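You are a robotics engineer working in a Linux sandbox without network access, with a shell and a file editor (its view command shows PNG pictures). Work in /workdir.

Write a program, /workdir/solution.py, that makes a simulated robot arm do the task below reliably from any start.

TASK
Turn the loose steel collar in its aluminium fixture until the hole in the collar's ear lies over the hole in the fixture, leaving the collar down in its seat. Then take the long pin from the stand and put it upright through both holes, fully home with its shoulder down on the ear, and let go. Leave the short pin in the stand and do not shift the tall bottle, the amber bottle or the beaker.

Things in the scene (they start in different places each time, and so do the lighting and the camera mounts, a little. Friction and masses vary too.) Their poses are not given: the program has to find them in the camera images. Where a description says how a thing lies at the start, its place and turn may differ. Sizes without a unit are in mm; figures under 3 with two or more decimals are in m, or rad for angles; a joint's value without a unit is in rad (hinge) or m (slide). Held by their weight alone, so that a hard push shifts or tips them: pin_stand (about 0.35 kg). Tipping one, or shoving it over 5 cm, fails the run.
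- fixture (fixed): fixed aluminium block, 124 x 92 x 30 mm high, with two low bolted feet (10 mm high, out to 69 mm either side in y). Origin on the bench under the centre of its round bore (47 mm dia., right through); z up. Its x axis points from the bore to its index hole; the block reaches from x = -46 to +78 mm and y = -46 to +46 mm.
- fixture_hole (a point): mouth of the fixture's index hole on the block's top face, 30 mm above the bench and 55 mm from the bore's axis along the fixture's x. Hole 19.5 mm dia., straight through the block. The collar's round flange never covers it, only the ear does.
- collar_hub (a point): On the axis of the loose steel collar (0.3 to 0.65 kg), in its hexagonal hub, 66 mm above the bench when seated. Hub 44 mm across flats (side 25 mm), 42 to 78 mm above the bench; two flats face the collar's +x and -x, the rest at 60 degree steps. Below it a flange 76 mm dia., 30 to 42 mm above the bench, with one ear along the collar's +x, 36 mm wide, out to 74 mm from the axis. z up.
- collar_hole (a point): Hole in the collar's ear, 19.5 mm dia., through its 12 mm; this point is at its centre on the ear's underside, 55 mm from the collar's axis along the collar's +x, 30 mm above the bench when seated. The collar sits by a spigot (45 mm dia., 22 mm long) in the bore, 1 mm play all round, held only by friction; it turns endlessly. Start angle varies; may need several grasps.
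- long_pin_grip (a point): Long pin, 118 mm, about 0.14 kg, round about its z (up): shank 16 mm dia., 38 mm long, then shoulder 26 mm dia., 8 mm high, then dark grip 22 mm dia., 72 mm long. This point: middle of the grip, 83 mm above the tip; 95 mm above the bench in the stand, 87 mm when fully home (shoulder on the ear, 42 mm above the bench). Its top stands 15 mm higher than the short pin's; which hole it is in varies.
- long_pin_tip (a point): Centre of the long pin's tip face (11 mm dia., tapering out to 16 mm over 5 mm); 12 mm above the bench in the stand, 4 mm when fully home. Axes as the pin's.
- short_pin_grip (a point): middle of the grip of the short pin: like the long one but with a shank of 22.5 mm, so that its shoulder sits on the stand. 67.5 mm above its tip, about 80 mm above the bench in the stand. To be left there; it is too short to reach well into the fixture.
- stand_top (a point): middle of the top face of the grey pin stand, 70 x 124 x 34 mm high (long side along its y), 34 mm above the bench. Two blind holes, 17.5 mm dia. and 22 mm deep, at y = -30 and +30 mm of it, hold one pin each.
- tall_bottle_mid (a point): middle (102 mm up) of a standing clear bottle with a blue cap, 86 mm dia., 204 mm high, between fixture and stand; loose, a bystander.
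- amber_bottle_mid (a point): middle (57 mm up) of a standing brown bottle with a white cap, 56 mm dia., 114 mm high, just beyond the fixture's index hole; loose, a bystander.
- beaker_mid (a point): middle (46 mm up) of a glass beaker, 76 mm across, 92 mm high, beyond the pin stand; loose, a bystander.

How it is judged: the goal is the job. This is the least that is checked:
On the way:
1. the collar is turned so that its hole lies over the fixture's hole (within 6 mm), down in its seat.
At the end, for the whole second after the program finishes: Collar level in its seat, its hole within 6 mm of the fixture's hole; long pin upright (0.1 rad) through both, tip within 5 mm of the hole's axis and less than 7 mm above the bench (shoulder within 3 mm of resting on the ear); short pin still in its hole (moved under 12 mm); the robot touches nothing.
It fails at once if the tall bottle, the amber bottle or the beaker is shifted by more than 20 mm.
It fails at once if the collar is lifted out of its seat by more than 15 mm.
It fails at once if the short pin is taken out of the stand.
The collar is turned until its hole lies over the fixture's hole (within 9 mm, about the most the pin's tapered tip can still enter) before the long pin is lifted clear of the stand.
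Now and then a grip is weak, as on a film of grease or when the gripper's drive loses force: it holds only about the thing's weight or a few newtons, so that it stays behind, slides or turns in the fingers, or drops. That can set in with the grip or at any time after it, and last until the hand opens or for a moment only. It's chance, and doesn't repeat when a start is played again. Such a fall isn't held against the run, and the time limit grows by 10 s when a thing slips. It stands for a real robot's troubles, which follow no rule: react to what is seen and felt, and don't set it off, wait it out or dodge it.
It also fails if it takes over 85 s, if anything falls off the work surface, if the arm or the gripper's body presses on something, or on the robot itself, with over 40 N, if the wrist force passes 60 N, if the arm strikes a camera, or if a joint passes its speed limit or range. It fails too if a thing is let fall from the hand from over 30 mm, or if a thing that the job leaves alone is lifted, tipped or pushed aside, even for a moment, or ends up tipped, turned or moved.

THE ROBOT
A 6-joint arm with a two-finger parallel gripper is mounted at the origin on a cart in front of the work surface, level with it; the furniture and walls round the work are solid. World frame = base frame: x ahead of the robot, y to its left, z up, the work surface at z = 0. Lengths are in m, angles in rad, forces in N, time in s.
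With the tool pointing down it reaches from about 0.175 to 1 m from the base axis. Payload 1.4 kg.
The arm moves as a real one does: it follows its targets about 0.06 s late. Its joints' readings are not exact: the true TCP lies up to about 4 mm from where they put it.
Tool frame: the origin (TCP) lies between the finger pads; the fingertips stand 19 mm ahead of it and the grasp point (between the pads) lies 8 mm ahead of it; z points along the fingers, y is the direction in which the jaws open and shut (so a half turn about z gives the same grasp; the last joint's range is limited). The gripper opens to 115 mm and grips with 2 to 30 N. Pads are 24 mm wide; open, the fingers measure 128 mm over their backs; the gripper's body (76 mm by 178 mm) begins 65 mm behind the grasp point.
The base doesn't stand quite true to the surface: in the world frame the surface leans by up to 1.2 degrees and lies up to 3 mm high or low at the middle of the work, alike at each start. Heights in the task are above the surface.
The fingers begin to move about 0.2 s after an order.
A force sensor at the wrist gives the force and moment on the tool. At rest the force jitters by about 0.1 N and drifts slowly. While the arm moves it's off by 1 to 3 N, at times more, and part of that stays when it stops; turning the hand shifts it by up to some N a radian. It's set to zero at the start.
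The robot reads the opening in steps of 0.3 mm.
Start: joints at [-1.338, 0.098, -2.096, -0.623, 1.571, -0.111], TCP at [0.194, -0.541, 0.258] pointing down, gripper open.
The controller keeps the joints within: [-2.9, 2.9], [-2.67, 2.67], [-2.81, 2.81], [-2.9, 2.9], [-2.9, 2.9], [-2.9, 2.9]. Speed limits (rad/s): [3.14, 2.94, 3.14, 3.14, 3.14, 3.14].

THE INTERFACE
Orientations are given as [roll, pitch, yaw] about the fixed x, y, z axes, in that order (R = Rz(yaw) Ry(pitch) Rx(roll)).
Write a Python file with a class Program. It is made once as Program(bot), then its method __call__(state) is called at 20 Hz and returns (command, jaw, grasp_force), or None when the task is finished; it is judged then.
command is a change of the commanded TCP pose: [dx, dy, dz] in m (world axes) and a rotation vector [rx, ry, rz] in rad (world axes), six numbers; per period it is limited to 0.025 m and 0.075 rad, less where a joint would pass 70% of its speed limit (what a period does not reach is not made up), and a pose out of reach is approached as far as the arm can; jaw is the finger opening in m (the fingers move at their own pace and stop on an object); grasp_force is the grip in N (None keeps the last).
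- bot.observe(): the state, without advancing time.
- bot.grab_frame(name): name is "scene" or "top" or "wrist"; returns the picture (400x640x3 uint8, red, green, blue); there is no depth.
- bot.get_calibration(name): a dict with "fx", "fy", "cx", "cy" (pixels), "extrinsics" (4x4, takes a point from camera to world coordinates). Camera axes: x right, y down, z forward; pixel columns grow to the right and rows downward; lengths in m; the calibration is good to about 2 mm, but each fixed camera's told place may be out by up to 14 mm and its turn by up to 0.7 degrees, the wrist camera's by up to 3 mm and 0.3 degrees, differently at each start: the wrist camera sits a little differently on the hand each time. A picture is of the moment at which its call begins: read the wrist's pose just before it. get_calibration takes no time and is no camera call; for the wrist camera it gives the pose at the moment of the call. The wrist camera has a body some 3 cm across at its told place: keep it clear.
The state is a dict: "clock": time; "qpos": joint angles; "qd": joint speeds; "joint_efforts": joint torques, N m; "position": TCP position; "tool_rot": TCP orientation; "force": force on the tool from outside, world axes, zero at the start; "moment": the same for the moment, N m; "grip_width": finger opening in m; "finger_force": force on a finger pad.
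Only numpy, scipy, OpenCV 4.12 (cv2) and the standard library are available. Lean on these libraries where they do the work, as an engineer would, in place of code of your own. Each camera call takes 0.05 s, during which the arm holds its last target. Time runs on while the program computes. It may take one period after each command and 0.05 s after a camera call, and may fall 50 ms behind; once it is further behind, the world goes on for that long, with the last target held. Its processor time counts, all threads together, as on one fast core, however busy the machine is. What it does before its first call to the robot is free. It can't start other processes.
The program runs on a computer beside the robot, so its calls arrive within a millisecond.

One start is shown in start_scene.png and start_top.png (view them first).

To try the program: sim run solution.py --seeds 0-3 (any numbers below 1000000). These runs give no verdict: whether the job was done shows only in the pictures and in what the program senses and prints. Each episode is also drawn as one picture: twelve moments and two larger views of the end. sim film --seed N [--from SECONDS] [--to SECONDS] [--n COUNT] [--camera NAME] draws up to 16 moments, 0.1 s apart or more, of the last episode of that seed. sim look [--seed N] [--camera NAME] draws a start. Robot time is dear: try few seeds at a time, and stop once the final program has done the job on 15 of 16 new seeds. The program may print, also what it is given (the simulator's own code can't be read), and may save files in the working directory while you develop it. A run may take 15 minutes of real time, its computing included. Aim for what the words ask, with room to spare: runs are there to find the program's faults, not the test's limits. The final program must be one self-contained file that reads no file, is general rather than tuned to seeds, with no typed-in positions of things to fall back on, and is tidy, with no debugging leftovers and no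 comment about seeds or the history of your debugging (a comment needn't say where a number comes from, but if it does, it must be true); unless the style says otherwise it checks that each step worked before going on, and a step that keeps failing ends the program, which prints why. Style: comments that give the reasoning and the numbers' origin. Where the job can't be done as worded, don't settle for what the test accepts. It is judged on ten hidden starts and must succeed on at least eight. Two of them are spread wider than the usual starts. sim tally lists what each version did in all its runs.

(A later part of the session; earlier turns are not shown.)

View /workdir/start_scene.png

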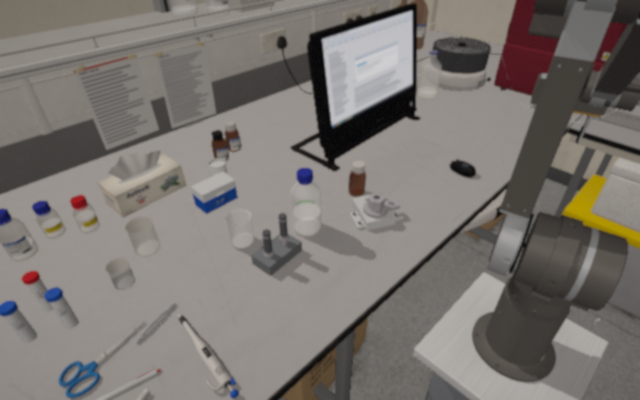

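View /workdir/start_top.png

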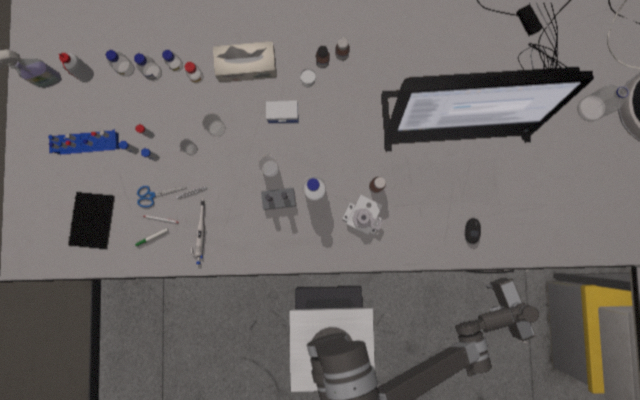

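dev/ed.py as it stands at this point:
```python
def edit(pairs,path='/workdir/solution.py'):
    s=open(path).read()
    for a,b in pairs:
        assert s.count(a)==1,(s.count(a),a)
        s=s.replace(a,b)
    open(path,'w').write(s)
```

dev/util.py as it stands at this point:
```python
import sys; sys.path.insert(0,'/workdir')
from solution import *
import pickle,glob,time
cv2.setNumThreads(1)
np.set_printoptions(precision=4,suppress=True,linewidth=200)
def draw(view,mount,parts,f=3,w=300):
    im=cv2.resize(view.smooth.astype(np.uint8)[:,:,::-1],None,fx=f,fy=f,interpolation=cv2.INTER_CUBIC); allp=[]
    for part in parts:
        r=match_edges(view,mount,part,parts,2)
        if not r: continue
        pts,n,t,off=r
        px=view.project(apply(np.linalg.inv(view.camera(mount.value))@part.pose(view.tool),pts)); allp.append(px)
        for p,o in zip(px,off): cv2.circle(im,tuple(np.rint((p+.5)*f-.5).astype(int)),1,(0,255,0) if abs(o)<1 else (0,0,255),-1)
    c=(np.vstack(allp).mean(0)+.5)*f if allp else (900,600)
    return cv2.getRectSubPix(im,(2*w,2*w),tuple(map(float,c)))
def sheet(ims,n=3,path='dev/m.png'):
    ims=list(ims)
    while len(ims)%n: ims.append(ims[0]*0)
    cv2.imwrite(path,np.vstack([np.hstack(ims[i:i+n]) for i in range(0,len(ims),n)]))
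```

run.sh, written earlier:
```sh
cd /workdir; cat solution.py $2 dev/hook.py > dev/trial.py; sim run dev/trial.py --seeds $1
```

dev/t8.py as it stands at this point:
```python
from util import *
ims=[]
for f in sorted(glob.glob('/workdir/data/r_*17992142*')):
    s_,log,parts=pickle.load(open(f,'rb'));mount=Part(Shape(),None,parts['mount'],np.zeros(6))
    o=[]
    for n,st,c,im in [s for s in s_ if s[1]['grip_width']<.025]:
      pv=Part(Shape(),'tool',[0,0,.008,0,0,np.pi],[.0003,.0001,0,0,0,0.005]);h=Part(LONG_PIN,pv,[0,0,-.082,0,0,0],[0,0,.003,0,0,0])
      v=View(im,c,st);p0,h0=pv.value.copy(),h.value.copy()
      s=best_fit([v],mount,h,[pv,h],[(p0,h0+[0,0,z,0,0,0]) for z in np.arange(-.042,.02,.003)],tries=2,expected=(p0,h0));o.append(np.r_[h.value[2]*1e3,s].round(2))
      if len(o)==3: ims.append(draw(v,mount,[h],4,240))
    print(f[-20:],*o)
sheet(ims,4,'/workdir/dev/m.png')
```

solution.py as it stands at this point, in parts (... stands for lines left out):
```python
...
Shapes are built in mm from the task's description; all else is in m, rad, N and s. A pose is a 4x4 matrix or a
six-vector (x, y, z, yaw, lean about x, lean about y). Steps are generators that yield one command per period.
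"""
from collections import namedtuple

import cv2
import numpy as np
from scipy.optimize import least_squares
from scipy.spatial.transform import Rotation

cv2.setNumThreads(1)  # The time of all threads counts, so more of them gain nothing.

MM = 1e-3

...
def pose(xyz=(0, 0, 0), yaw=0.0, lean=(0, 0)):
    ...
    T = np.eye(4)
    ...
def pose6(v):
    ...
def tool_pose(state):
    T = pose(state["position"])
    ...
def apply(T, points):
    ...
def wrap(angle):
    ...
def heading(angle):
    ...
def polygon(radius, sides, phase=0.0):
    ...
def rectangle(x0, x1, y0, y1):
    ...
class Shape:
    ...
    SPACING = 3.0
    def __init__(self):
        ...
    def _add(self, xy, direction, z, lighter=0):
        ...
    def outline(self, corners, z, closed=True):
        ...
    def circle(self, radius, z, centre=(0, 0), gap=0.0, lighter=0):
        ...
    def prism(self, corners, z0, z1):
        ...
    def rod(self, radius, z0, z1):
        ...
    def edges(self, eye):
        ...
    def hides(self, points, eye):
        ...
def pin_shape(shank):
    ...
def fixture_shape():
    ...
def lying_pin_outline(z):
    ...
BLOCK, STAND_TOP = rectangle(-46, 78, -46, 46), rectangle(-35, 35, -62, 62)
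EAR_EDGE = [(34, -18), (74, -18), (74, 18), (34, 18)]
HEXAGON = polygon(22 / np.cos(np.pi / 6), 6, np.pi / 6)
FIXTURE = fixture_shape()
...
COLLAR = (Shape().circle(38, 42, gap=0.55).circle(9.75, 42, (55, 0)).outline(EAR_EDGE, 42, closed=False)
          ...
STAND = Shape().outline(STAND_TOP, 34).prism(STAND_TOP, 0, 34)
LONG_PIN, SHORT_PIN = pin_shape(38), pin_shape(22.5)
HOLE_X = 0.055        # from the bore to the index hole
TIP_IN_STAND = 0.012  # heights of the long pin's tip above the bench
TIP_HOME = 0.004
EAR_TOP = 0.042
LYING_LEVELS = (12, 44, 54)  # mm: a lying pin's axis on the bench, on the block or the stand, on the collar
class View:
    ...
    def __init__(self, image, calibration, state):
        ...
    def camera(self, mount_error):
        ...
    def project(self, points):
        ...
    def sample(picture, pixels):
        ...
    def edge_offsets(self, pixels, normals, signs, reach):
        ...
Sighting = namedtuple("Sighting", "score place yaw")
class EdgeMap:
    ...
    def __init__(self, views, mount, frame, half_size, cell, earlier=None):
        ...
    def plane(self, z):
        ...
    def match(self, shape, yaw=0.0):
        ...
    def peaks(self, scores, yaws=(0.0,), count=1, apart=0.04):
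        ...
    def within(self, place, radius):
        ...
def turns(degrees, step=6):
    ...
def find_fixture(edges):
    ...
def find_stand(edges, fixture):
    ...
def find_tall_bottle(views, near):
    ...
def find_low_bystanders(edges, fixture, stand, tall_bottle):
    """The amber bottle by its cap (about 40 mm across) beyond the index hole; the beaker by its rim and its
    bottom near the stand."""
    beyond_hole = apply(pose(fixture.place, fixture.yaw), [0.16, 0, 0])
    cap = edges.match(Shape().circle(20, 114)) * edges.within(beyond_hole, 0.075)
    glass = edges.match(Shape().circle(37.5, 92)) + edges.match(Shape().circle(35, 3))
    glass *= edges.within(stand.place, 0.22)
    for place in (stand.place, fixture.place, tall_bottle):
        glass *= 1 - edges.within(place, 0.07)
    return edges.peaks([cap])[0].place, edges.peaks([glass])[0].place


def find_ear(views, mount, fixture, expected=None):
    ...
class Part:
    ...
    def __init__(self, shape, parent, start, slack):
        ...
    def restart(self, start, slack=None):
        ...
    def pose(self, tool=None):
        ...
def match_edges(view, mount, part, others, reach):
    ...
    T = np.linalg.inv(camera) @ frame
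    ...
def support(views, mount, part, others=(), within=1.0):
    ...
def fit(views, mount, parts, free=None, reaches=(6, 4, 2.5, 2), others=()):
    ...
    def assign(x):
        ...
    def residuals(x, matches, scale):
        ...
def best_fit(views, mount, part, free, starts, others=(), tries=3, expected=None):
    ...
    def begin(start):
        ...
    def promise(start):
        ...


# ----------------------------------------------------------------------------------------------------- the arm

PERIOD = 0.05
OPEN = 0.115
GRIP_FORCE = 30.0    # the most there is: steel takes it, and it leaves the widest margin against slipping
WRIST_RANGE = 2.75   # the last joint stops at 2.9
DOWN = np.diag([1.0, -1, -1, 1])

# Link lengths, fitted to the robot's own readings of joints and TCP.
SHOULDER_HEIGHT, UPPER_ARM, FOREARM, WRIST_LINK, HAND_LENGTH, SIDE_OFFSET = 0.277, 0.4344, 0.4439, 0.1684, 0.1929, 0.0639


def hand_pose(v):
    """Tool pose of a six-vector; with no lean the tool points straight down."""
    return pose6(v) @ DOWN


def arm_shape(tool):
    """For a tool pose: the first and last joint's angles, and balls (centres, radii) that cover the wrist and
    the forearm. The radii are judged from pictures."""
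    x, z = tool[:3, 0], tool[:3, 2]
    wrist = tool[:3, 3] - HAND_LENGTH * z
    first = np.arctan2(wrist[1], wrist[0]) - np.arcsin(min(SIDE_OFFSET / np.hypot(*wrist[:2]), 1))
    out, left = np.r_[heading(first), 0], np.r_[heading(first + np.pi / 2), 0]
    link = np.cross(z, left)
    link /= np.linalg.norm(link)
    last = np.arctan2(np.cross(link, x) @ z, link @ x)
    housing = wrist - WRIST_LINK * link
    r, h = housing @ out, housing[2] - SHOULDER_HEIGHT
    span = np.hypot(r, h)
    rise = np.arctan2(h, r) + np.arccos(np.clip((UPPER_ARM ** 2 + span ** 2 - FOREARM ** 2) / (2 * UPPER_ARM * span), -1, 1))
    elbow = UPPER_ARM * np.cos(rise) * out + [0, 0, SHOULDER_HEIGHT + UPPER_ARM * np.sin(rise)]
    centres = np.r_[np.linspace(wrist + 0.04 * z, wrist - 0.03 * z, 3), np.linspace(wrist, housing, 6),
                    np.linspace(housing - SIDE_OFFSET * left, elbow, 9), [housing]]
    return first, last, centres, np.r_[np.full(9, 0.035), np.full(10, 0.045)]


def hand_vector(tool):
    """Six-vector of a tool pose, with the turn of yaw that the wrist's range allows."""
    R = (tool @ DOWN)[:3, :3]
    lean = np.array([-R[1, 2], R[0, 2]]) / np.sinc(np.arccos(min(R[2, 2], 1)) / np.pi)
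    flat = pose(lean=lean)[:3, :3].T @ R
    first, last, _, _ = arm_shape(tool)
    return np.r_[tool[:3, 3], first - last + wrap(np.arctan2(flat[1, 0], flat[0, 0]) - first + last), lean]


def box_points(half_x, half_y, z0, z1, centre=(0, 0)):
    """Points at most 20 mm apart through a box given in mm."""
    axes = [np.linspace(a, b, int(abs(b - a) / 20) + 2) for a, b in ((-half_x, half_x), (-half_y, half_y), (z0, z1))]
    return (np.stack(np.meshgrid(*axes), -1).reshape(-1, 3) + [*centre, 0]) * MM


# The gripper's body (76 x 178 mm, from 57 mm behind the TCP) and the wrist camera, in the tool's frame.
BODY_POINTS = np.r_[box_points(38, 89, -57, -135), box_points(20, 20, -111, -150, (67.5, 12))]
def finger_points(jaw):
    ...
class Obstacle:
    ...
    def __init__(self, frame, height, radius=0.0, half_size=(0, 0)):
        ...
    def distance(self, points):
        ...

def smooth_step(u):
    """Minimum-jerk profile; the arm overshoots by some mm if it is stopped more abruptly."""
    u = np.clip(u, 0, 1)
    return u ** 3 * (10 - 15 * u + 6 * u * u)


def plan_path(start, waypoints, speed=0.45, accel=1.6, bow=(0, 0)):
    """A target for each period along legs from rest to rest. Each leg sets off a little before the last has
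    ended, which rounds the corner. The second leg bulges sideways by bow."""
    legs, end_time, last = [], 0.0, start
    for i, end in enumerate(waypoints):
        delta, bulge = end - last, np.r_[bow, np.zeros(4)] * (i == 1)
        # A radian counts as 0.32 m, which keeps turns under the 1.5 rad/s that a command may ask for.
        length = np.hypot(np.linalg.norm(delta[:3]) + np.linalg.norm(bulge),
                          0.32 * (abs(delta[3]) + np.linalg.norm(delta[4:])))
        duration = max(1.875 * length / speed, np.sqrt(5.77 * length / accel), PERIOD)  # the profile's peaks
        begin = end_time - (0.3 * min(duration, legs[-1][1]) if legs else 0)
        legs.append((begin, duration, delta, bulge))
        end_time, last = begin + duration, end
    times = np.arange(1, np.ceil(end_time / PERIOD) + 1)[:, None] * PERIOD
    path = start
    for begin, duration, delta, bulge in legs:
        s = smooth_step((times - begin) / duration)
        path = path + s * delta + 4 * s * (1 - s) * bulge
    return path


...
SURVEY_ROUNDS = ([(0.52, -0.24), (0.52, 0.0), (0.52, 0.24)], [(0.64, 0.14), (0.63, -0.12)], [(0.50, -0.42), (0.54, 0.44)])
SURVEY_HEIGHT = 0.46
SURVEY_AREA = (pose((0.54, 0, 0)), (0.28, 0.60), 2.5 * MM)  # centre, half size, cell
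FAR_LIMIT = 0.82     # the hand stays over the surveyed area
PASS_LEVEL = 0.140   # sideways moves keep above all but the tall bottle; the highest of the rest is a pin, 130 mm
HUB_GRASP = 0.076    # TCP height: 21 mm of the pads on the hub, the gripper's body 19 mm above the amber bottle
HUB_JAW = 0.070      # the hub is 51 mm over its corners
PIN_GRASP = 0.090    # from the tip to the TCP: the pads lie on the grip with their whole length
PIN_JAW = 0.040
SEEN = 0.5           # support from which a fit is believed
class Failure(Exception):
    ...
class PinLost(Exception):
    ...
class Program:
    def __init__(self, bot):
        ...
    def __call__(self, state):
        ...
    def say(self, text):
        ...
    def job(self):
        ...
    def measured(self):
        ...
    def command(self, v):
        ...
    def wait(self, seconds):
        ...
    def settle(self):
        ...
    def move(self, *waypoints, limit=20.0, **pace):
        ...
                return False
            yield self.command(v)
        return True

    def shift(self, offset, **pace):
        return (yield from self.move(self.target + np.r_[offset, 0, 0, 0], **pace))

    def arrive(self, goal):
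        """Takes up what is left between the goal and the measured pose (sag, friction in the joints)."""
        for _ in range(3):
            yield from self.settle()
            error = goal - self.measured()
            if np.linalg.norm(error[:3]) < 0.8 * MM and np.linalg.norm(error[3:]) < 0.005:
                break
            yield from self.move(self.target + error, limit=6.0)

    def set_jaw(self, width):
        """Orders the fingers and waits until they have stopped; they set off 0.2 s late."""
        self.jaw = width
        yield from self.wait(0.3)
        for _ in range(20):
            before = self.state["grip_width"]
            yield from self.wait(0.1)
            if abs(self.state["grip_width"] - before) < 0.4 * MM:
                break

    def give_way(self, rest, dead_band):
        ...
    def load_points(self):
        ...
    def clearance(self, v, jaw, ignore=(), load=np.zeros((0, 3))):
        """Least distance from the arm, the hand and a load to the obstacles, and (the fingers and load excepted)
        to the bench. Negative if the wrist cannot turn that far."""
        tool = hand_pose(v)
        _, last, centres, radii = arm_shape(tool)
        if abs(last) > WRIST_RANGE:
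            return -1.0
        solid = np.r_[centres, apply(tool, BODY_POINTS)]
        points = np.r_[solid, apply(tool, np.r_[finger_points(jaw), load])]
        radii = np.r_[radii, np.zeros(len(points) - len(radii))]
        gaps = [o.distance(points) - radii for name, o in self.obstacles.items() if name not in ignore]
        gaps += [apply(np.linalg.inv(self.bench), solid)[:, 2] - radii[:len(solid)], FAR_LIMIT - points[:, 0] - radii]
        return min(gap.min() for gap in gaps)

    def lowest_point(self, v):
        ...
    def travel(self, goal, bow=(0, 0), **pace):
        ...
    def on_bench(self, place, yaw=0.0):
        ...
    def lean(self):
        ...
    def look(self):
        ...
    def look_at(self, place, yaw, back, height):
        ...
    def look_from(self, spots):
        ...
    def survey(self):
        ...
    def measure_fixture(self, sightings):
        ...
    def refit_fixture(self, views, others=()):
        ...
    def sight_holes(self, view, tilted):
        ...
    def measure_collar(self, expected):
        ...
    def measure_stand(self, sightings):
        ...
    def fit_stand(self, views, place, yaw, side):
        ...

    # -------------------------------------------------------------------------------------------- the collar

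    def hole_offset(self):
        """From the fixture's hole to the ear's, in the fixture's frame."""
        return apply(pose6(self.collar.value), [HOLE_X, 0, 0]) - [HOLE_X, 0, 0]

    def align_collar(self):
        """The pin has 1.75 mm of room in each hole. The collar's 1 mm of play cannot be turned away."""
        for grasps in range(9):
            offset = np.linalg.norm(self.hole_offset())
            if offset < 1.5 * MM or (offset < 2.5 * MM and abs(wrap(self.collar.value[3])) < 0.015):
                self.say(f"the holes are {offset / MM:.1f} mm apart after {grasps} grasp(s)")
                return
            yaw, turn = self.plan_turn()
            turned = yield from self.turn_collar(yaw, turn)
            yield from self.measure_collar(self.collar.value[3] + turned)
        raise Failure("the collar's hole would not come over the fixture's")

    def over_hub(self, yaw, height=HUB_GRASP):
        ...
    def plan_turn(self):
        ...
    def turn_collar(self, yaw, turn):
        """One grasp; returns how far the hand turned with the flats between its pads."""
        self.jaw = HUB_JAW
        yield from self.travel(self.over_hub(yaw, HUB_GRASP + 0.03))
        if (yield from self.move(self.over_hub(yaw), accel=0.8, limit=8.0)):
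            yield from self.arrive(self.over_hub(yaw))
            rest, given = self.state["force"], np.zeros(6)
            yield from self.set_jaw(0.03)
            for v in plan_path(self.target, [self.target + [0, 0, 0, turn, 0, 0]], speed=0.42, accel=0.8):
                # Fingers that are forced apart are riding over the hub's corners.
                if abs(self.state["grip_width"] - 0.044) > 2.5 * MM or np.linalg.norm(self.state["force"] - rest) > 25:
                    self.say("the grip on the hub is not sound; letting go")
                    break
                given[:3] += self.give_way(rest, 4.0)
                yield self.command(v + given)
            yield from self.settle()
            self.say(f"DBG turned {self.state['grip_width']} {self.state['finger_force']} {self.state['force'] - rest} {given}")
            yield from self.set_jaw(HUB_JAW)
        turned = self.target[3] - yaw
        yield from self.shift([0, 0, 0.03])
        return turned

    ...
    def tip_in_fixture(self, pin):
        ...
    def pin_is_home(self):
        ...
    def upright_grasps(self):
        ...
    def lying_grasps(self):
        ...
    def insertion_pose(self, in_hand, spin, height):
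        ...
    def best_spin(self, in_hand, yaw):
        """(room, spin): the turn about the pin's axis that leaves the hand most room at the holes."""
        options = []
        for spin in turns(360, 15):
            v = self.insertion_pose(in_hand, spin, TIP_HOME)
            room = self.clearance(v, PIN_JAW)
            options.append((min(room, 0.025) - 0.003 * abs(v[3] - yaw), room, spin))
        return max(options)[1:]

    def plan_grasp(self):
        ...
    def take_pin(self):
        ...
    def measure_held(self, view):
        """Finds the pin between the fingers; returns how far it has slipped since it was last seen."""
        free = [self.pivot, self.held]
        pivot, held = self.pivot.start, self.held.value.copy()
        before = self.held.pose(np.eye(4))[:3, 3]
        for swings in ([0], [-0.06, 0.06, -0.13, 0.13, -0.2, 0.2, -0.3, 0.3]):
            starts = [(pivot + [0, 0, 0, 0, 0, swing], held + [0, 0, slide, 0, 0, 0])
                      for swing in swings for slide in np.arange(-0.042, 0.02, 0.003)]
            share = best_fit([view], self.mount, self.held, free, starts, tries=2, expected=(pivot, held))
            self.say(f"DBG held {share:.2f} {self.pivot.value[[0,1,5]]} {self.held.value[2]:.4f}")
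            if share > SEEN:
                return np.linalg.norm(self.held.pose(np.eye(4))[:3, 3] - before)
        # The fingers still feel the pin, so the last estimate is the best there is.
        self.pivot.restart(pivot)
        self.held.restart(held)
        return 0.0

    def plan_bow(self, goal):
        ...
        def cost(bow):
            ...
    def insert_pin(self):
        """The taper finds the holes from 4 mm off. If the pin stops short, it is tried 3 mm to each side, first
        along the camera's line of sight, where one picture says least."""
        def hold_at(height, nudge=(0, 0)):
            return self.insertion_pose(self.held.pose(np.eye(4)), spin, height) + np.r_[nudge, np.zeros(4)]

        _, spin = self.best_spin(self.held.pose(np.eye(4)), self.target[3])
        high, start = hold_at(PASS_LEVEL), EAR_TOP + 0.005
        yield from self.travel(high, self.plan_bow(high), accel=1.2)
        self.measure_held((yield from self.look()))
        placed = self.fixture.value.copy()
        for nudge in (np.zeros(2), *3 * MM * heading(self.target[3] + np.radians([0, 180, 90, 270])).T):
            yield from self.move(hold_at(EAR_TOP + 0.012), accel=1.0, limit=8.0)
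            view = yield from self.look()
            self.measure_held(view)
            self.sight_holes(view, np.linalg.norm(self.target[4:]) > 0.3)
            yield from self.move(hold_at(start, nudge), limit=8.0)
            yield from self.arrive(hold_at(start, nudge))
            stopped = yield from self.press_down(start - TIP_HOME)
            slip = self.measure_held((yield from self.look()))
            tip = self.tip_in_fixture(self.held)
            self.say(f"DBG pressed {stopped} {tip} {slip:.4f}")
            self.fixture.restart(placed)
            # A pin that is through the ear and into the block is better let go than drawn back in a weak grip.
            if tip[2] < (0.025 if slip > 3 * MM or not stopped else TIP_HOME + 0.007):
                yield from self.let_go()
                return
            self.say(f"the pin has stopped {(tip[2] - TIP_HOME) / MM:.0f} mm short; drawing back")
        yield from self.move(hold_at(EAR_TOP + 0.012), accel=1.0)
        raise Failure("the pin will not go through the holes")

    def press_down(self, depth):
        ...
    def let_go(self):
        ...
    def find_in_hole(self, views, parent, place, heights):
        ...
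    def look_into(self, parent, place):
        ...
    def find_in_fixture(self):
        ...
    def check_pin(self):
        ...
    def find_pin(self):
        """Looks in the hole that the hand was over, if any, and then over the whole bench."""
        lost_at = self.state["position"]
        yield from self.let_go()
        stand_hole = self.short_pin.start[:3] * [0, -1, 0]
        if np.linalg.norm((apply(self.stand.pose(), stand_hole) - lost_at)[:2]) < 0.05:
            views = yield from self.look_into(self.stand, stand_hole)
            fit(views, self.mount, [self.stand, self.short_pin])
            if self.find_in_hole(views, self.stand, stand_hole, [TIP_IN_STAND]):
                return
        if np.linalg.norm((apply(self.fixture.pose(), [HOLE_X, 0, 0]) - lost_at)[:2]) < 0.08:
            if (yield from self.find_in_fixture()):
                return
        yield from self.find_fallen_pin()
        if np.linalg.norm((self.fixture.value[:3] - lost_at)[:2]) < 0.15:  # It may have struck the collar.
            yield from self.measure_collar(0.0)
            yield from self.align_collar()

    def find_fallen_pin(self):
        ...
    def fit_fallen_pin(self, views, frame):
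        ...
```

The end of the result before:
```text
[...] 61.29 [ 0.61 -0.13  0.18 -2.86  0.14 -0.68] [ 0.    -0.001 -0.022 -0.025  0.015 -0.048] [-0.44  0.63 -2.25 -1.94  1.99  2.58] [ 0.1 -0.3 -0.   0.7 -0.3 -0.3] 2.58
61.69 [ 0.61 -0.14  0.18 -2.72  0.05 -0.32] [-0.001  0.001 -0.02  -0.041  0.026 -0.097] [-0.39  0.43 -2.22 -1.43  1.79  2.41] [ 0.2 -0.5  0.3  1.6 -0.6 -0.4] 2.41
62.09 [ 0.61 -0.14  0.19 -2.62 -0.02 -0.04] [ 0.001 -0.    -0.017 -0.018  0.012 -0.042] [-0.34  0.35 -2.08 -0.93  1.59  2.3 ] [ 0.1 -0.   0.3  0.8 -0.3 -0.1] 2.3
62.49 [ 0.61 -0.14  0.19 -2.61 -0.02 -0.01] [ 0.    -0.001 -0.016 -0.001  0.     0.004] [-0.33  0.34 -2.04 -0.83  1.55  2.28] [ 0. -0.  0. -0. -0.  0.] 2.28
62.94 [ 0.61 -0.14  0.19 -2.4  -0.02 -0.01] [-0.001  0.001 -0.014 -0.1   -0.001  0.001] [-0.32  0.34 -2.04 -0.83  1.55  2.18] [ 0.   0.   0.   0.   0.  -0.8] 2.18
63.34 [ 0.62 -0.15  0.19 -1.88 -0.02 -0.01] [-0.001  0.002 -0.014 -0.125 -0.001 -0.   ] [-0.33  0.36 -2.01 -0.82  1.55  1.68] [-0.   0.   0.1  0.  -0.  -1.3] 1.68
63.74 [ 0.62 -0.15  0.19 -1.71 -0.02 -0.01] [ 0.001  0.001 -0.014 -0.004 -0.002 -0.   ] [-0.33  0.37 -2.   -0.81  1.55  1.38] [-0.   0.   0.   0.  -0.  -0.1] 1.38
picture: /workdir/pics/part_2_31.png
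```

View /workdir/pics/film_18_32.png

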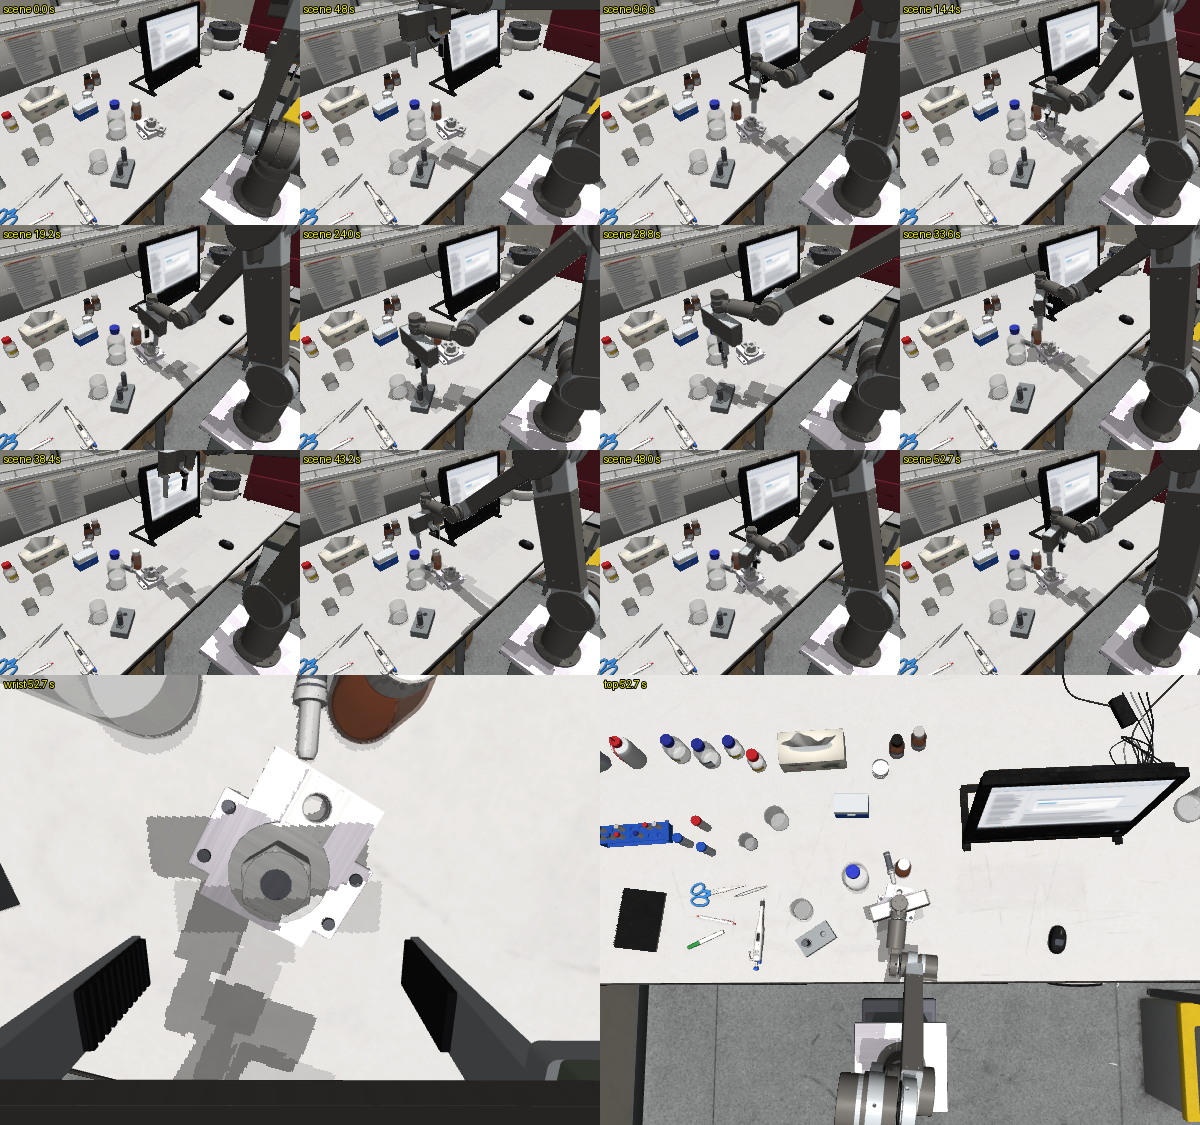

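```bash
cd /workdir/dev; python3 - <<'E'
from ed import edit
s=open('/workdir/solution.py').read()
def between(a,b): return s[s.index(a):s.index(b,s.index(a))]
edit([
(between('def arm_shape','def box_points'),'''def arm_shape(tool):
    """For a tool pose: the six joint angles, and balls (centres, radii) that cover the wrist and the forearm.
    The radii are judged from pictures."""
    x, z = tool[:3, 0], tool[:3, 2]
    wrist = tool[:3, 3] - HAND_LENGTH * z
    base = np.arctan2(wrist[1], wrist[0]) - np.arcsin(min(SIDE_OFFSET / np.hypot(*wrist[:2]), 1))
    out, left = np.r_[heading(base), 0], np.r_[heading(base + np.pi / 2), 0]
    link = np.cross(z, left)
    link /= np.linalg.norm(link)
    housing = wrist - WRIST_LINK * link
    r, h = housing @ out, housing[2] - SHOULDER_HEIGHT
    bend = np.arccos(np.clip((r * r + h * h - UPPER_ARM ** 2 - FOREARM ** 2) / (2 * UPPER_ARM * FOREARM), -1, 1))
    shoulder = np.arctan2(r, h) - np.arctan2(FOREARM * np.sin(bend), UPPER_ARM + FOREARM * np.cos(bend))
    joints = np.array([base, shoulder, -bend, np.arctan2(link @ out, link[2]) - shoulder - bend,
                       np.arccos(-z @ left), np.arctan2(np.cross(link, x) @ z, link @ x)])
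    elbow = UPPER_ARM * np.sin(shoulder) * out + [0, 0, SHOULDER_HEIGHT + UPPER_ARM * np.cos(shoulder)]
    centres = np.r_[np.linspace(wrist + 0.04 * z, wrist - 0.03 * z, 3), np.linspace(wrist, housing, 6),
                    np.linspace(housing - SIDE_OFFSET * left, elbow, 9), [housing]]
    return joints, centres, np.r_[np.full(9, 0.035), np.full(10, 0.045)]


def hand_vector(tool):
    """Six-vector of a tool pose, with the turn of yaw that the wrist's range allows."""
    R = (tool @ DOWN)[:3, :3]
    lean = np.array([-R[1, 2], R[0, 2]]) / np.sinc(np.arccos(min(R[2, 2], 1)) / np.pi)
    flat = pose(lean=lean)[:3, :3].T @ R
    joints, _, _ = arm_shape(tool)
    roughly = joints[0] - joints[5]
    return np.r_[tool[:3, 3], roughly + wrap(np.arctan2(flat[1, 0], flat[0, 0]) - roughly), lean]


'''),
("WRIST_RANGE = 2.75   # the last joint stops at 2.9\n","JOINT_RANGE = np.array([2.8, 2.6, 2.78, 2.8, 2.8, 2.75])  # a little inside the controller's\nJOINT_SPEED = 1.8    # the controller cuts a command short from 2.06 rad/s\nTURN_SPEED = 1.35    # and from 1.5 rad/s of the hand\n"),
('''        _, last, centres, radii = arm_shape(tool)
        if abs(last) > WRIST_RANGE:
''','''        joints, centres, radii = arm_shape(tool)
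        if np.any(np.abs(joints) > JOINT_RANGE):
'''),
("Negative if the wrist cannot turn that far.","Negative if a joint cannot turn that far."),
(between('def plan_path','# -------'),'''def plan_path(start, waypoints, speed=0.40, accel=1.6, bow=(0, 0)):
    """A target for each period along legs from rest to rest. Each leg sets off a little before the last has
    ended, which rounds the corner; the second bulges sideways by bow. Time is then stretched wherever the hand
    or a joint would be too fast."""
    legs, end_time, last = [], 0.0, start
    for i, end in enumerate(waypoints):
        delta, bulge = end - last, np.r_[bow, np.zeros(4)] * (i == 1)
        # A radian counts as 0.3 m; 5.77 is the profile's peak acceleration.
        length = np.hypot(np.linalg.norm(delta[:3]) + np.linalg.norm(bulge), 0.3 * np.linalg.norm(delta[3:]))
        duration = max(np.sqrt(5.77 * length / accel), PERIOD)
        begin = end_time - (0.3 * min(duration, legs[-1][1]) if legs else 0)
        legs.append((begin, duration, delta, bulge))
        end_time, last = begin + duration, end
    times = np.arange(np.ceil(end_time / PERIOD) + 1)[:, None] * PERIOD
    path = start
    for begin, duration, delta, bulge in legs:
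        s = smooth_step((times - begin) / duration)
        path = path + s * delta + 4 * s * (1 - s) * bulge
    steps = np.diff(path, axis=0)
    joint_steps = wrap(np.diff([arm_shape(hand_pose(v))[0] for v in path], axis=0))
    needed = np.max([np.linalg.norm(steps[:, :3], axis=1) / speed, np.abs(joint_steps).max(1) / JOINT_SPEED,
                     (np.abs(steps[:, 3]) + np.linalg.norm(steps[:, 4:], axis=1)) / TURN_SPEED], axis=0)
    times = np.r_[0, np.cumsum(needed.clip(PERIOD))]
    return interp1d(times, path, axis=0)((np.arange(1, np.ceil(times[-1] / PERIOD - 1e-6) + 1) * PERIOD).clip(max=times[-1]))


'''),
("from scipy.optimize","from scipy.interpolate import interp1d\nfrom scipy.optimize"),
(between('    def arrive','    def set_jaw'),'''    def arrive(self, goal):
        """Takes up what is left between the goal and the measured pose (sag, friction in the joints)."""
        for _ in range(3):
            yield from self.settle()
            self.target = self.measured()
            error = goal - self.target
            if np.linalg.norm(error[:3]) < MM and np.linalg.norm(error[3:]) < 0.005:
                break
            yield from self.move(goal, accel=0.3, limit=6.0)

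'''),
("speed=0.42, accel=0.8):","accel=0.8):"),
("self.plan_bow(high), accel=1.2)","self.plan_bow(high), speed=0.33, accel=1.2)"),
("free, starts, tries=2, expected=(pivot, held))","free, starts, [self.collar], 2, (pivot, held))"),
("options.append((min(room, 0.025) - 0.003 * abs(v[3] - yaw), room, spin))","options.append((min(room, 0.02) - 0.003 * abs(v[3] - yaw), room, spin))"),
('''    def align_collar(self):''','''    def align_collar(self, tolerance=1.5 * MM):'''),
("if offset < 1.5 * MM or","if offset < tolerance or"),
('''            yield from self.measure_collar(0.0)
            yield from self.align_collar()''','''            yield from self.measure_collar(0.0)
            yield from self.align_collar(2.5 * MM)'''),
])
E
cat > t11.py <<'E'
from util import *
sh,log,parts=pickle.load(open('/workdir/data/r_6610_1799214716.pk','rb'))
print(np.abs([arm_shape(tool_pose(l[0]))[0]-l[0]['qpos'] for l in log]).max(0))
class B:
    def observe(s): return log[0][0]
rng=np.random.default_rng(0);cnt=np.zeros(3)
for f in sorted(glob.glob('/workdir/data/r_*17992142*')):
    sh,_,parts=pickle.load(open(f,'rb'));P=Program(B());P.say=lambda t:0
    P.fixture=Part(FIXTURE,None,parts['fixture'],np.zeros(6));P.collar=Part(COLLAR,P.fixture,parts['collar'],np.zeros(6));P.bench=P.fixture.pose()
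    V=[View(im,c,st) for n,st,c,im in sh if st['position'][2]>.44];E=EdgeMap(V,P.mount,*SURVEY_AREA)
    fs=Sighting(1,parts['fixture'][:3],parts['fixture'][3]);ss=Sighting(1,parts['stand'][:3],0);tall=find_tall_bottle(V,(fs.place+ss.place)/2);am,be=find_low_bystanders(E,fs,ss,tall)
    print(apply(np.linalg.inv(P.bench),am),apply(np.linalg.inv(pose6(parts['stand'])),be),np.linalg.norm((be-ss.place)[:2]),np.linalg.norm((tall-fs.place)[:2]))
    O=P.obstacles;O.update(t=Obstacle(pose(tall),.204,.043),a=Obstacle(pose(am),.114,.028),b=Obstacle(pose(be),.092,.04),bl=Obstacle(P.bench@pose((.016,0,0)),.03,half_size=(.062,.046)),hub=Obstacle(P.bench,.078,.026),st=Obstacle(pose6(parts['stand']),.034,half_size=(.035,.062)),sp=Obstacle(pose6(parts['stand'])@pose6(parts['short_pin']),.103,.013))
    for k in range(25):
        p=fs.place+rng.random()*(ss.place-fs.place)+rng.normal(0,.08,3)
        if p[0]<.37: continue
        mid=Part(Shape(),None,[*apply(P.on_bench(p),[0,0,.012]),rng.random()*6.28,*P.lean()],np.zeros(6));P.pin=Part(LONG_PIN,mid,[-.059,0,0,0,0,np.pi/2],np.zeros(6))
        pts=apply(P.pin.pose(),np.c_[np.zeros((8,2)),np.linspace(0,.118,8)])
        if min(o.distance(pts).min() for o in O.values())<.012: continue
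        try: P.plan_grasp();cnt[0]+=1
        except Failure:
            T=P.pin.pose();best=max(P.clearance(np.r_[apply(T,[0,0,a])+[0,0,.011],wrap(mid.value[3]+fl),0,0],.036) for a in(.025,.06,.08,.105) for fl in (0,np.pi))
            cnt[1 if best>0 else 2]+=1
print(cnt)
E
python3 t11.py
```

```text
[0.0001 0.0001 0.0002 0.0001 0.     0.0001]
[0.1442 0.0037 0.001 ] [ 0.1217 -0.0056 -0.0002] 0.12181499315634572 0.2860721327357769
[ 0.1422  0.0002 -0.0074] [0.1215 0.0164 0.0017] 0.1225415035337243 0.2175849711737306
[ 0.1416  0.0124 -0.001 ] [ 0.1134 -0.0077 -0.0061] 0.11365699471042347 0.21220056913854718
[ 0.1422 -0.0057  0.0027] [ 0.1281  0.0075 -0.0036] 0.1283323914299955 0.28019071097881354
[ 0.1438  0.0102 -0.0016] [ 0.1195 -0.0087 -0.0063] 0.11986542395773217 0.23977465116320093
[ 0.1395  0.0027 -0.0025] [ 0.1282 -0.0122  0.0039] 0.1287546529899203 0.20099319285258896
[ 0.1428 -0.0048 -0.011 ] [0.1278 0.0026 0.0006] 0.12773470047299415 0.32478138410433877
[ 0.1015 -0.0383 -0.0061] [0.1162 0.005  0.0039] 0.11631466796976872 0.23379969211930993
[53. 20. 16.]
```

```bash
cd /workdir/dev; python3 - <<'E'
from ed import edit
s=open('/workdir/solution.py').read()
def between(a,b): return s[s.index(a):s.index(b,s.index(a))]
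edit([
(between('    """The amber bottle by its cap','    glass = edges'),'''    """The amber bottle by its cap (about 40 mm across) and its dark body beyond the index hole; the beaker by its
    rim and its bottom near the stand."""
    amber = sum(edges.match(Shape().circle(radius, z)) for radius, z in ((20, 114), (28, 75), (28, 5)))
    amber *= edges.within(apply(pose(fixture.place, fixture.yaw), [0.16, 0, 0]), 0.06)
'''),
("edges.peaks([cap])","edges.peaks([amber])")])
E
cat > t12.py <<'E'
from util import *
m=Part(Shape(),None,np.zeros(6),np.zeros(6))
for f in sorted(glob.glob('/workdir/data/r_*')):
    sh,_,parts=pickle.load(open(f,'rb'))
    V=[View(im,c,st) for n,st,c,im in sh if st['position'][2]>.44 and st['clock']<15];E=EdgeMap(V,m,*SURVEY_AREA)
    fs=Sighting(1,parts['fixture'][:3],parts['fixture'][3]);ss=Sighting(1,parts['stand'][:3],0);tall=find_tall_bottle(V,(fs.place+ss.place)/2);am,be=find_low_bystanders(E,fs,ss,tall)
    print(f[-20:],apply(np.linalg.inv(pose6(parts['fixture'])),am)[:2],apply(np.linalg.inv(pose6(parts['stand'])),be)[:2],tall)
E
python3 t12.py; cd ..; bash dev/run.sh 40-47 > dev/out.txt; grep -v -E "DBG (stand|amber|held|grasp|sight|refit|turned)|drawn|printed" dev/out.txt | cut -c1-170
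```

```text
r_1564_1799214216.pk [0.1442 0.0037] [ 0.1217 -0.0056] [ 0.7197 -0.0299  0.    ]
r_1931_1799214216.pk [0.1422 0.0002] [0.1215 0.0164] [0.5585 0.0686 0.    ]
r_1931_1799214401.pk [ 0.1424 -0.    ] [0.1216 0.0164] [0.5585 0.0686 0.    ]
r_2766_1799214887.pk [0.1429 0.0093] [ 0.1165 -0.0116] [0.5487 0.0645 0.    ]
r_3131_1799214652.pk [ 0.1412 -0.001 ] [ 0.1286 -0.0096] [0.5955 0.0489 0.    ]
r_4308_1799214276.pk [0.1395 0.0096] [ 0.1134 -0.0077] [0.523  0.0203 0.    ]
r_4809_1799214216.pk [ 0.1422 -0.0057] [0.1281 0.0075] [0.5364 0.0431 0.    ]
r_6158_1799214269.pk [0.1438 0.0102] [ 0.1195 -0.0087] [0.642  0.0226 0.    ]
r_6374_1799214810.pk [0.1396 0.0069] [ 0.1089 -0.0207] [0.6527 0.156  0.    ]
r_6610_1799214716.pk [0.1411 0.0019] [0.1163 0.0031] [0.5907 0.048  0.    ]
r_6828_1799214269.pk [0.1395 0.0027] [ 0.1282 -0.0122] [0.5912 0.0999 0.    ]
/r_720_1799214001.pk [ 0.1317 -0.0029] [ 0.1267 -0.0055] [0.4899 0.0307 0.    ]
r_8583_1799214001.pk [0.1348 0.0083] [0.1147 0.0174] [0.4841 0.077  0.    ]
r_8715_1799214216.pk [ 0.146  -0.0062] [0.1278 0.0026] [0.4993 0.0319 0.    ]
/r_885_1799213462.pk [ 0.1432 -0.0038] [ 0.121  -0.0173] [0.4792 0.0747 0.    ]
r_8986_1799214001.pk [0.1383 0.002 ] [0.1215 0.0016] [0.6345 0.0671 0.    ]
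r_9936_1799214272.pk [ 0.1203 -0.0019] [0.1162 0.005 ] [0.4918 0.0736 0.    ]
seed 40: ran (37.56 s, 1.86 s of it while the program computed)
  peaks (forces smoothed over 0.04 s; joint_speed as a share of its limit): {'wrist_N': 9.39, 'joint_speed': 0.58}
      4.5 s  DBG survey [0.68, 0.31, 0.59, 0.29, 0.28] [ 0.485 -0.17   0.   ] [0.595  0.1825 0.    ] [0.5165 0.0264 0.    ]
     10.1 s  DBG fixture [0.83 0.84] [ 0.4851 -0.1725  0.0019  5.7619 -0.0262 -0.0074] -2.45 [ 0.0013  0.0012  0.0001 -0.0002 -0.     -0.0024]
     10.1 s  DBG plan 2.449053008282913 (2.5564561531770433, -0.3523880277215743, 2.449053008282913, 0.024166300812496582)
     17.8 s  the holes are 0.7 mm apart after 1 grasp(s)
     32.4 s  DBG pressed True [0.0007 0.0004 0.0013] 0.0008
     35.6 s  DBG in hole 0.7835051546391752 [0.0551 0.0002 0.0015 0.     0.0007 0.0097]
     35.6 s  done: the pin is home and the hand is clear
    data/r_9080_1799215070.pk
seed 41: ran (29.55 s, 1.95 s of it while the program computed)
  peaks (forces smoothed over 0.04 s; joint_speed as a share of its limit): {'wrist_N': 6.72, 'joint_speed': 0.45}
      4.5 s  DBG survey [0.65, 0.32, 0.68, 0.31, 0.31] [0.5325 0.3175 0.    ] [ 0.5175 -0.185   0.    ] [0.5397 0.0744 0.    ]
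      9.8 s  DBG fixture [0.8  0.56] [ 0.5316  0.3215 -0.0029  0.3956 -0.0191 -0.014 ] -0.01 [-0.0007 -0.0013 -0.0001  0.0005  0.0005 -0.0014]
      9.8 s  the holes are 1.0 mm apart after 0 grasp(s)
     24.5 s  DBG pressed True [ 0.0017 -0.0006 -0.0029] 0.0007
     27.7 s  DBG in hole 0.7295373665480427 [ 0.055  -0.0006 -0.0023  0.      0.0123  0.0154]
     27.7 s  done: the pin is home and the hand is clear
    data/r_7322_1799215070.pk
seed 42: ran (36.54 s, 2.14 s of it while the program computed)
  peaks (forces smoothed over 0.04 s; joint_speed as a share of its limit): {'wrist_N': 12.86, 'joint_speed': 0.57}
      4.4 s  DBG survey [0.63, 0.33, 0.64, 0.28, 0.28] [0.4625 0.235  0.    ] [ 0.525  -0.1275  0.    ] [0.5818 0.0433 0.    ]
      9.6 s  DBG fixture [0.81 0.84] [ 0.4605  0.2355 -0.0027  0.2432 -0.0192 -0.0094] -2.42 [ 0.0018 -0.0001 -0.0001  0.0009 -0.0007 -0.0071]
      9.6 s  DBG plan 2.42059022903889 (2.556302838575143, -0.6066336842919386, 2.42059022903889, 0.028302719801499017)
     17.3 s  the holes are 1.0 mm apart after 1 grasp(s)
     31.4 s  DBG pressed True [0.0011 0.0002 0.0011] 0.0010
     34.6 s  DBG in hole 0.7534722222222222 [0.0557 0.0004 0.0028 0.     0.0039 0.0108]
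     34.6 s  done: the pin is home and the hand is clear
    data/r_5663_1799215070.pk
seed 43: ran (36.83 s, 1.78 s of it while the program computed)
  peaks (forces smoothed over 0.04 s; joint_speed as a share of its limit): {'wrist_N': 9.3, 'joint_speed': 0.58}
      4.5 s  DBG survey [0.67, 0.32, 0.64, 0.3, 0.29] [0.45  0.165 0.   ] [ 0.49  -0.185  0.   ] [0.5695 0.0205 0.    ]
      9.6 s  DBG fixture [0.85 0.81] [ 0.4461  0.1674 -0.0013  0.4103 -0.019  -0.011 ] 2.01 [-0.0008 -0.001  -0.0001  0.0004  0.0015 -0.0061]
      9.6 s  DBG plan -2.013418981435527 (2.148647944780048, -0.19432136556495072, -2.013418981435527, 0.03067986447551445)
     17.5 s  the holes are 0.9 mm apart after 1 grasp(s)
     31.6 s  DBG pressed True [ 0.0016 -0.0006  0.0022] 0.0004
     35.0 s  DBG in hole 0.7785467128027682 [0.0563 0.0002 0.002  0.     0.008  0.0077]
     35.0 s  done: the pin is home and the hand is clear
    data/r_4468_1799215070.pk
seed 44: ran (36.3 s, 2.25 s of it while the program computed)
  peaks (forces smoothed over 0.04 s; joint_speed as a share of its limit): {'wrist_N': 12.12, 'joint_speed': 0.45}
      4.4 s  DBG survey [0.61, 0.33, 0.61, 0.33, 0.3] [0.415 0.34  0.   ] [ 0.4925 -0.215   0.    ] [0.4989 0.0719 0.    ]
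      9.8 s  DBG fixture [0.84 0.85] [ 0.4143  0.3417 -0.003   0.5672 -0.0127 -0.003 ] -0.91 [ 0.0013  0.0002 -0.0001  0.0007 -0.0013 -0.0011]
      9.8 s  DBG plan 0.9120034090093938 (1.082640184584899, 0.17877414748316245, 0.9120034090093938, 0.05200108589469631)
     16.8 s  the holes are 0.2 mm apart after 1 grasp(s)
     31.2 s  DBG pressed True [ 0.0012 -0.0002  0.0013] 0.0008
     34.4 s  DBG in hole 0.7743055555555556 [ 0.0557  0.0001  0.0027  0.     -0.0001  0.0102]
     34.4 s  done: the pin is home and the hand is clear
    data/r_6416_1799215107.pk
seed 45: ran (36.07 s, 1.97 s of it while the program computed)
  peaks (forces smoothed over 0.04 s; joint_speed as a share of its limit): {'wrist_N': 6.78, 'joint_speed': 0.45}
      4.4 s  DBG survey [0.62, 0.29, 0.58, 0.3, 0.28] [0.5275 0.175  0.    ] [ 0.6425 -0.1625  0.    ] [0.4758 0.012  0.    ]
      9.5 s  DBG fixture [0.93 0.81] [ 0.5284  0.1777 -0.0031  0.3779 -0.0217 -0.0102] -2.00 [ 0.0023 -0.0007 -0.0002  0.0004  0.0022 -0.0031]
      9.5 s  DBG plan 2.000496520512616 (2.094011840527509, -1.0989490145743126, 2.000496520512616, 0.020496758090424495)
     16.7 s  the holes are 1.0 mm apart after 1 grasp(s)
     31.0 s  DBG pressed True [ 0.0009 -0.0002  0.0021] 0.0004
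     34.2 s  DBG in hole 0.7430555555555556 [0.0555 0.0004 0.0023 0.     0.0062 0.0079]
     34.2 s  done: the pin is home and the hand is clear
    data/r_3050_1799215118.pk
seed 46: ran (41.42 s, 1.97 s of it while the program computed)
  peaks (forces smoothed over 0.04 s; joint_speed as a share of its limit): {'wrist_N': 7.06, 'joint_speed': 0.45}
      4.4 s  DBG survey [0.64, 0.32, 0.61, 0.3, 0.29] [0.62 0.1  0.  ] [ 0.4925 -0.1675  0.    ] [0.4828 0.08   0.    ]
      9.7 s  DBG fixture [0.8  0.88] [ 0.6159  0.0989 -0.0005  0.1502 -0.0191 -0.0157] -1.65 [-0.0006 -0.0012 -0.      0.001  -0.0023 -0.0072]
      9.7 s  DBG plan 1.6502234569711867 (0.9079664657830642, 0.07076335308997272, 0.8670665621374032, 0.013404560847672031)
     16.8 s  DBG plan 0.7825650808161133 (0.8498513082926336, -0.10657268116512852, 0.7825650808161133, 0.01972221735161596)
     23.1 s  the holes are 1.4 mm apart after 2 grasp(s)
     36.3 s  DBG pressed True [0.0012 0.0004 0.0015] 0.0006
     39.5 s  DBG in hole 0.7569444444444444 [0.0556 0.0004 0.0021 0.     0.0019 0.0132]
     39.5 s  done: the pin is home and the hand is clear
    data/r_6791_1799215119.pk
seed 47: ran (36.97 s, 1.87 s of it while the program computed)
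  peaks (forces smoothed over 0.04 s; joint_speed as a share of its limit): {'wrist_N': 7.5, 'joint_speed': 0.45}
      4.4 s  DBG survey [0.62, 0.32, 0.66, 0.3, 0.29] [0.5825 0.3525 0.    ] [ 0.5075 -0.25    0.    ] [0.5473 0.0459 0.    ]
      9.6 s  DBG fixture [0.82 0.83] [ 0.5814  0.3579 -0.0073  5.8132 -0.0154 -0.0074] -2.87 [-0.0001 -0.0007 -0.0003  0.0004  0.0026 -0.0031]
      9.6 s  DBG plan 2.8710817291958364 (2.9727877488516428, -0.7230763950691719, 2.8710817291958364, 0.020802745560746284)
     17.0 s  the holes are 1.0 mm apart after 1 grasp(s)
     31.9 s  DBG pressed True [0.0003 0.0013 0.0023] 0.0006
     35.1 s  DBG in hole 0.7534246575342466 [ 0.0548  0.0008  0.0015  0.     -0.0091  0.0055]
     35.1 s  done: the pin is home and the hand is clear
    data/r_9944_1799215122.pk
8 run
```

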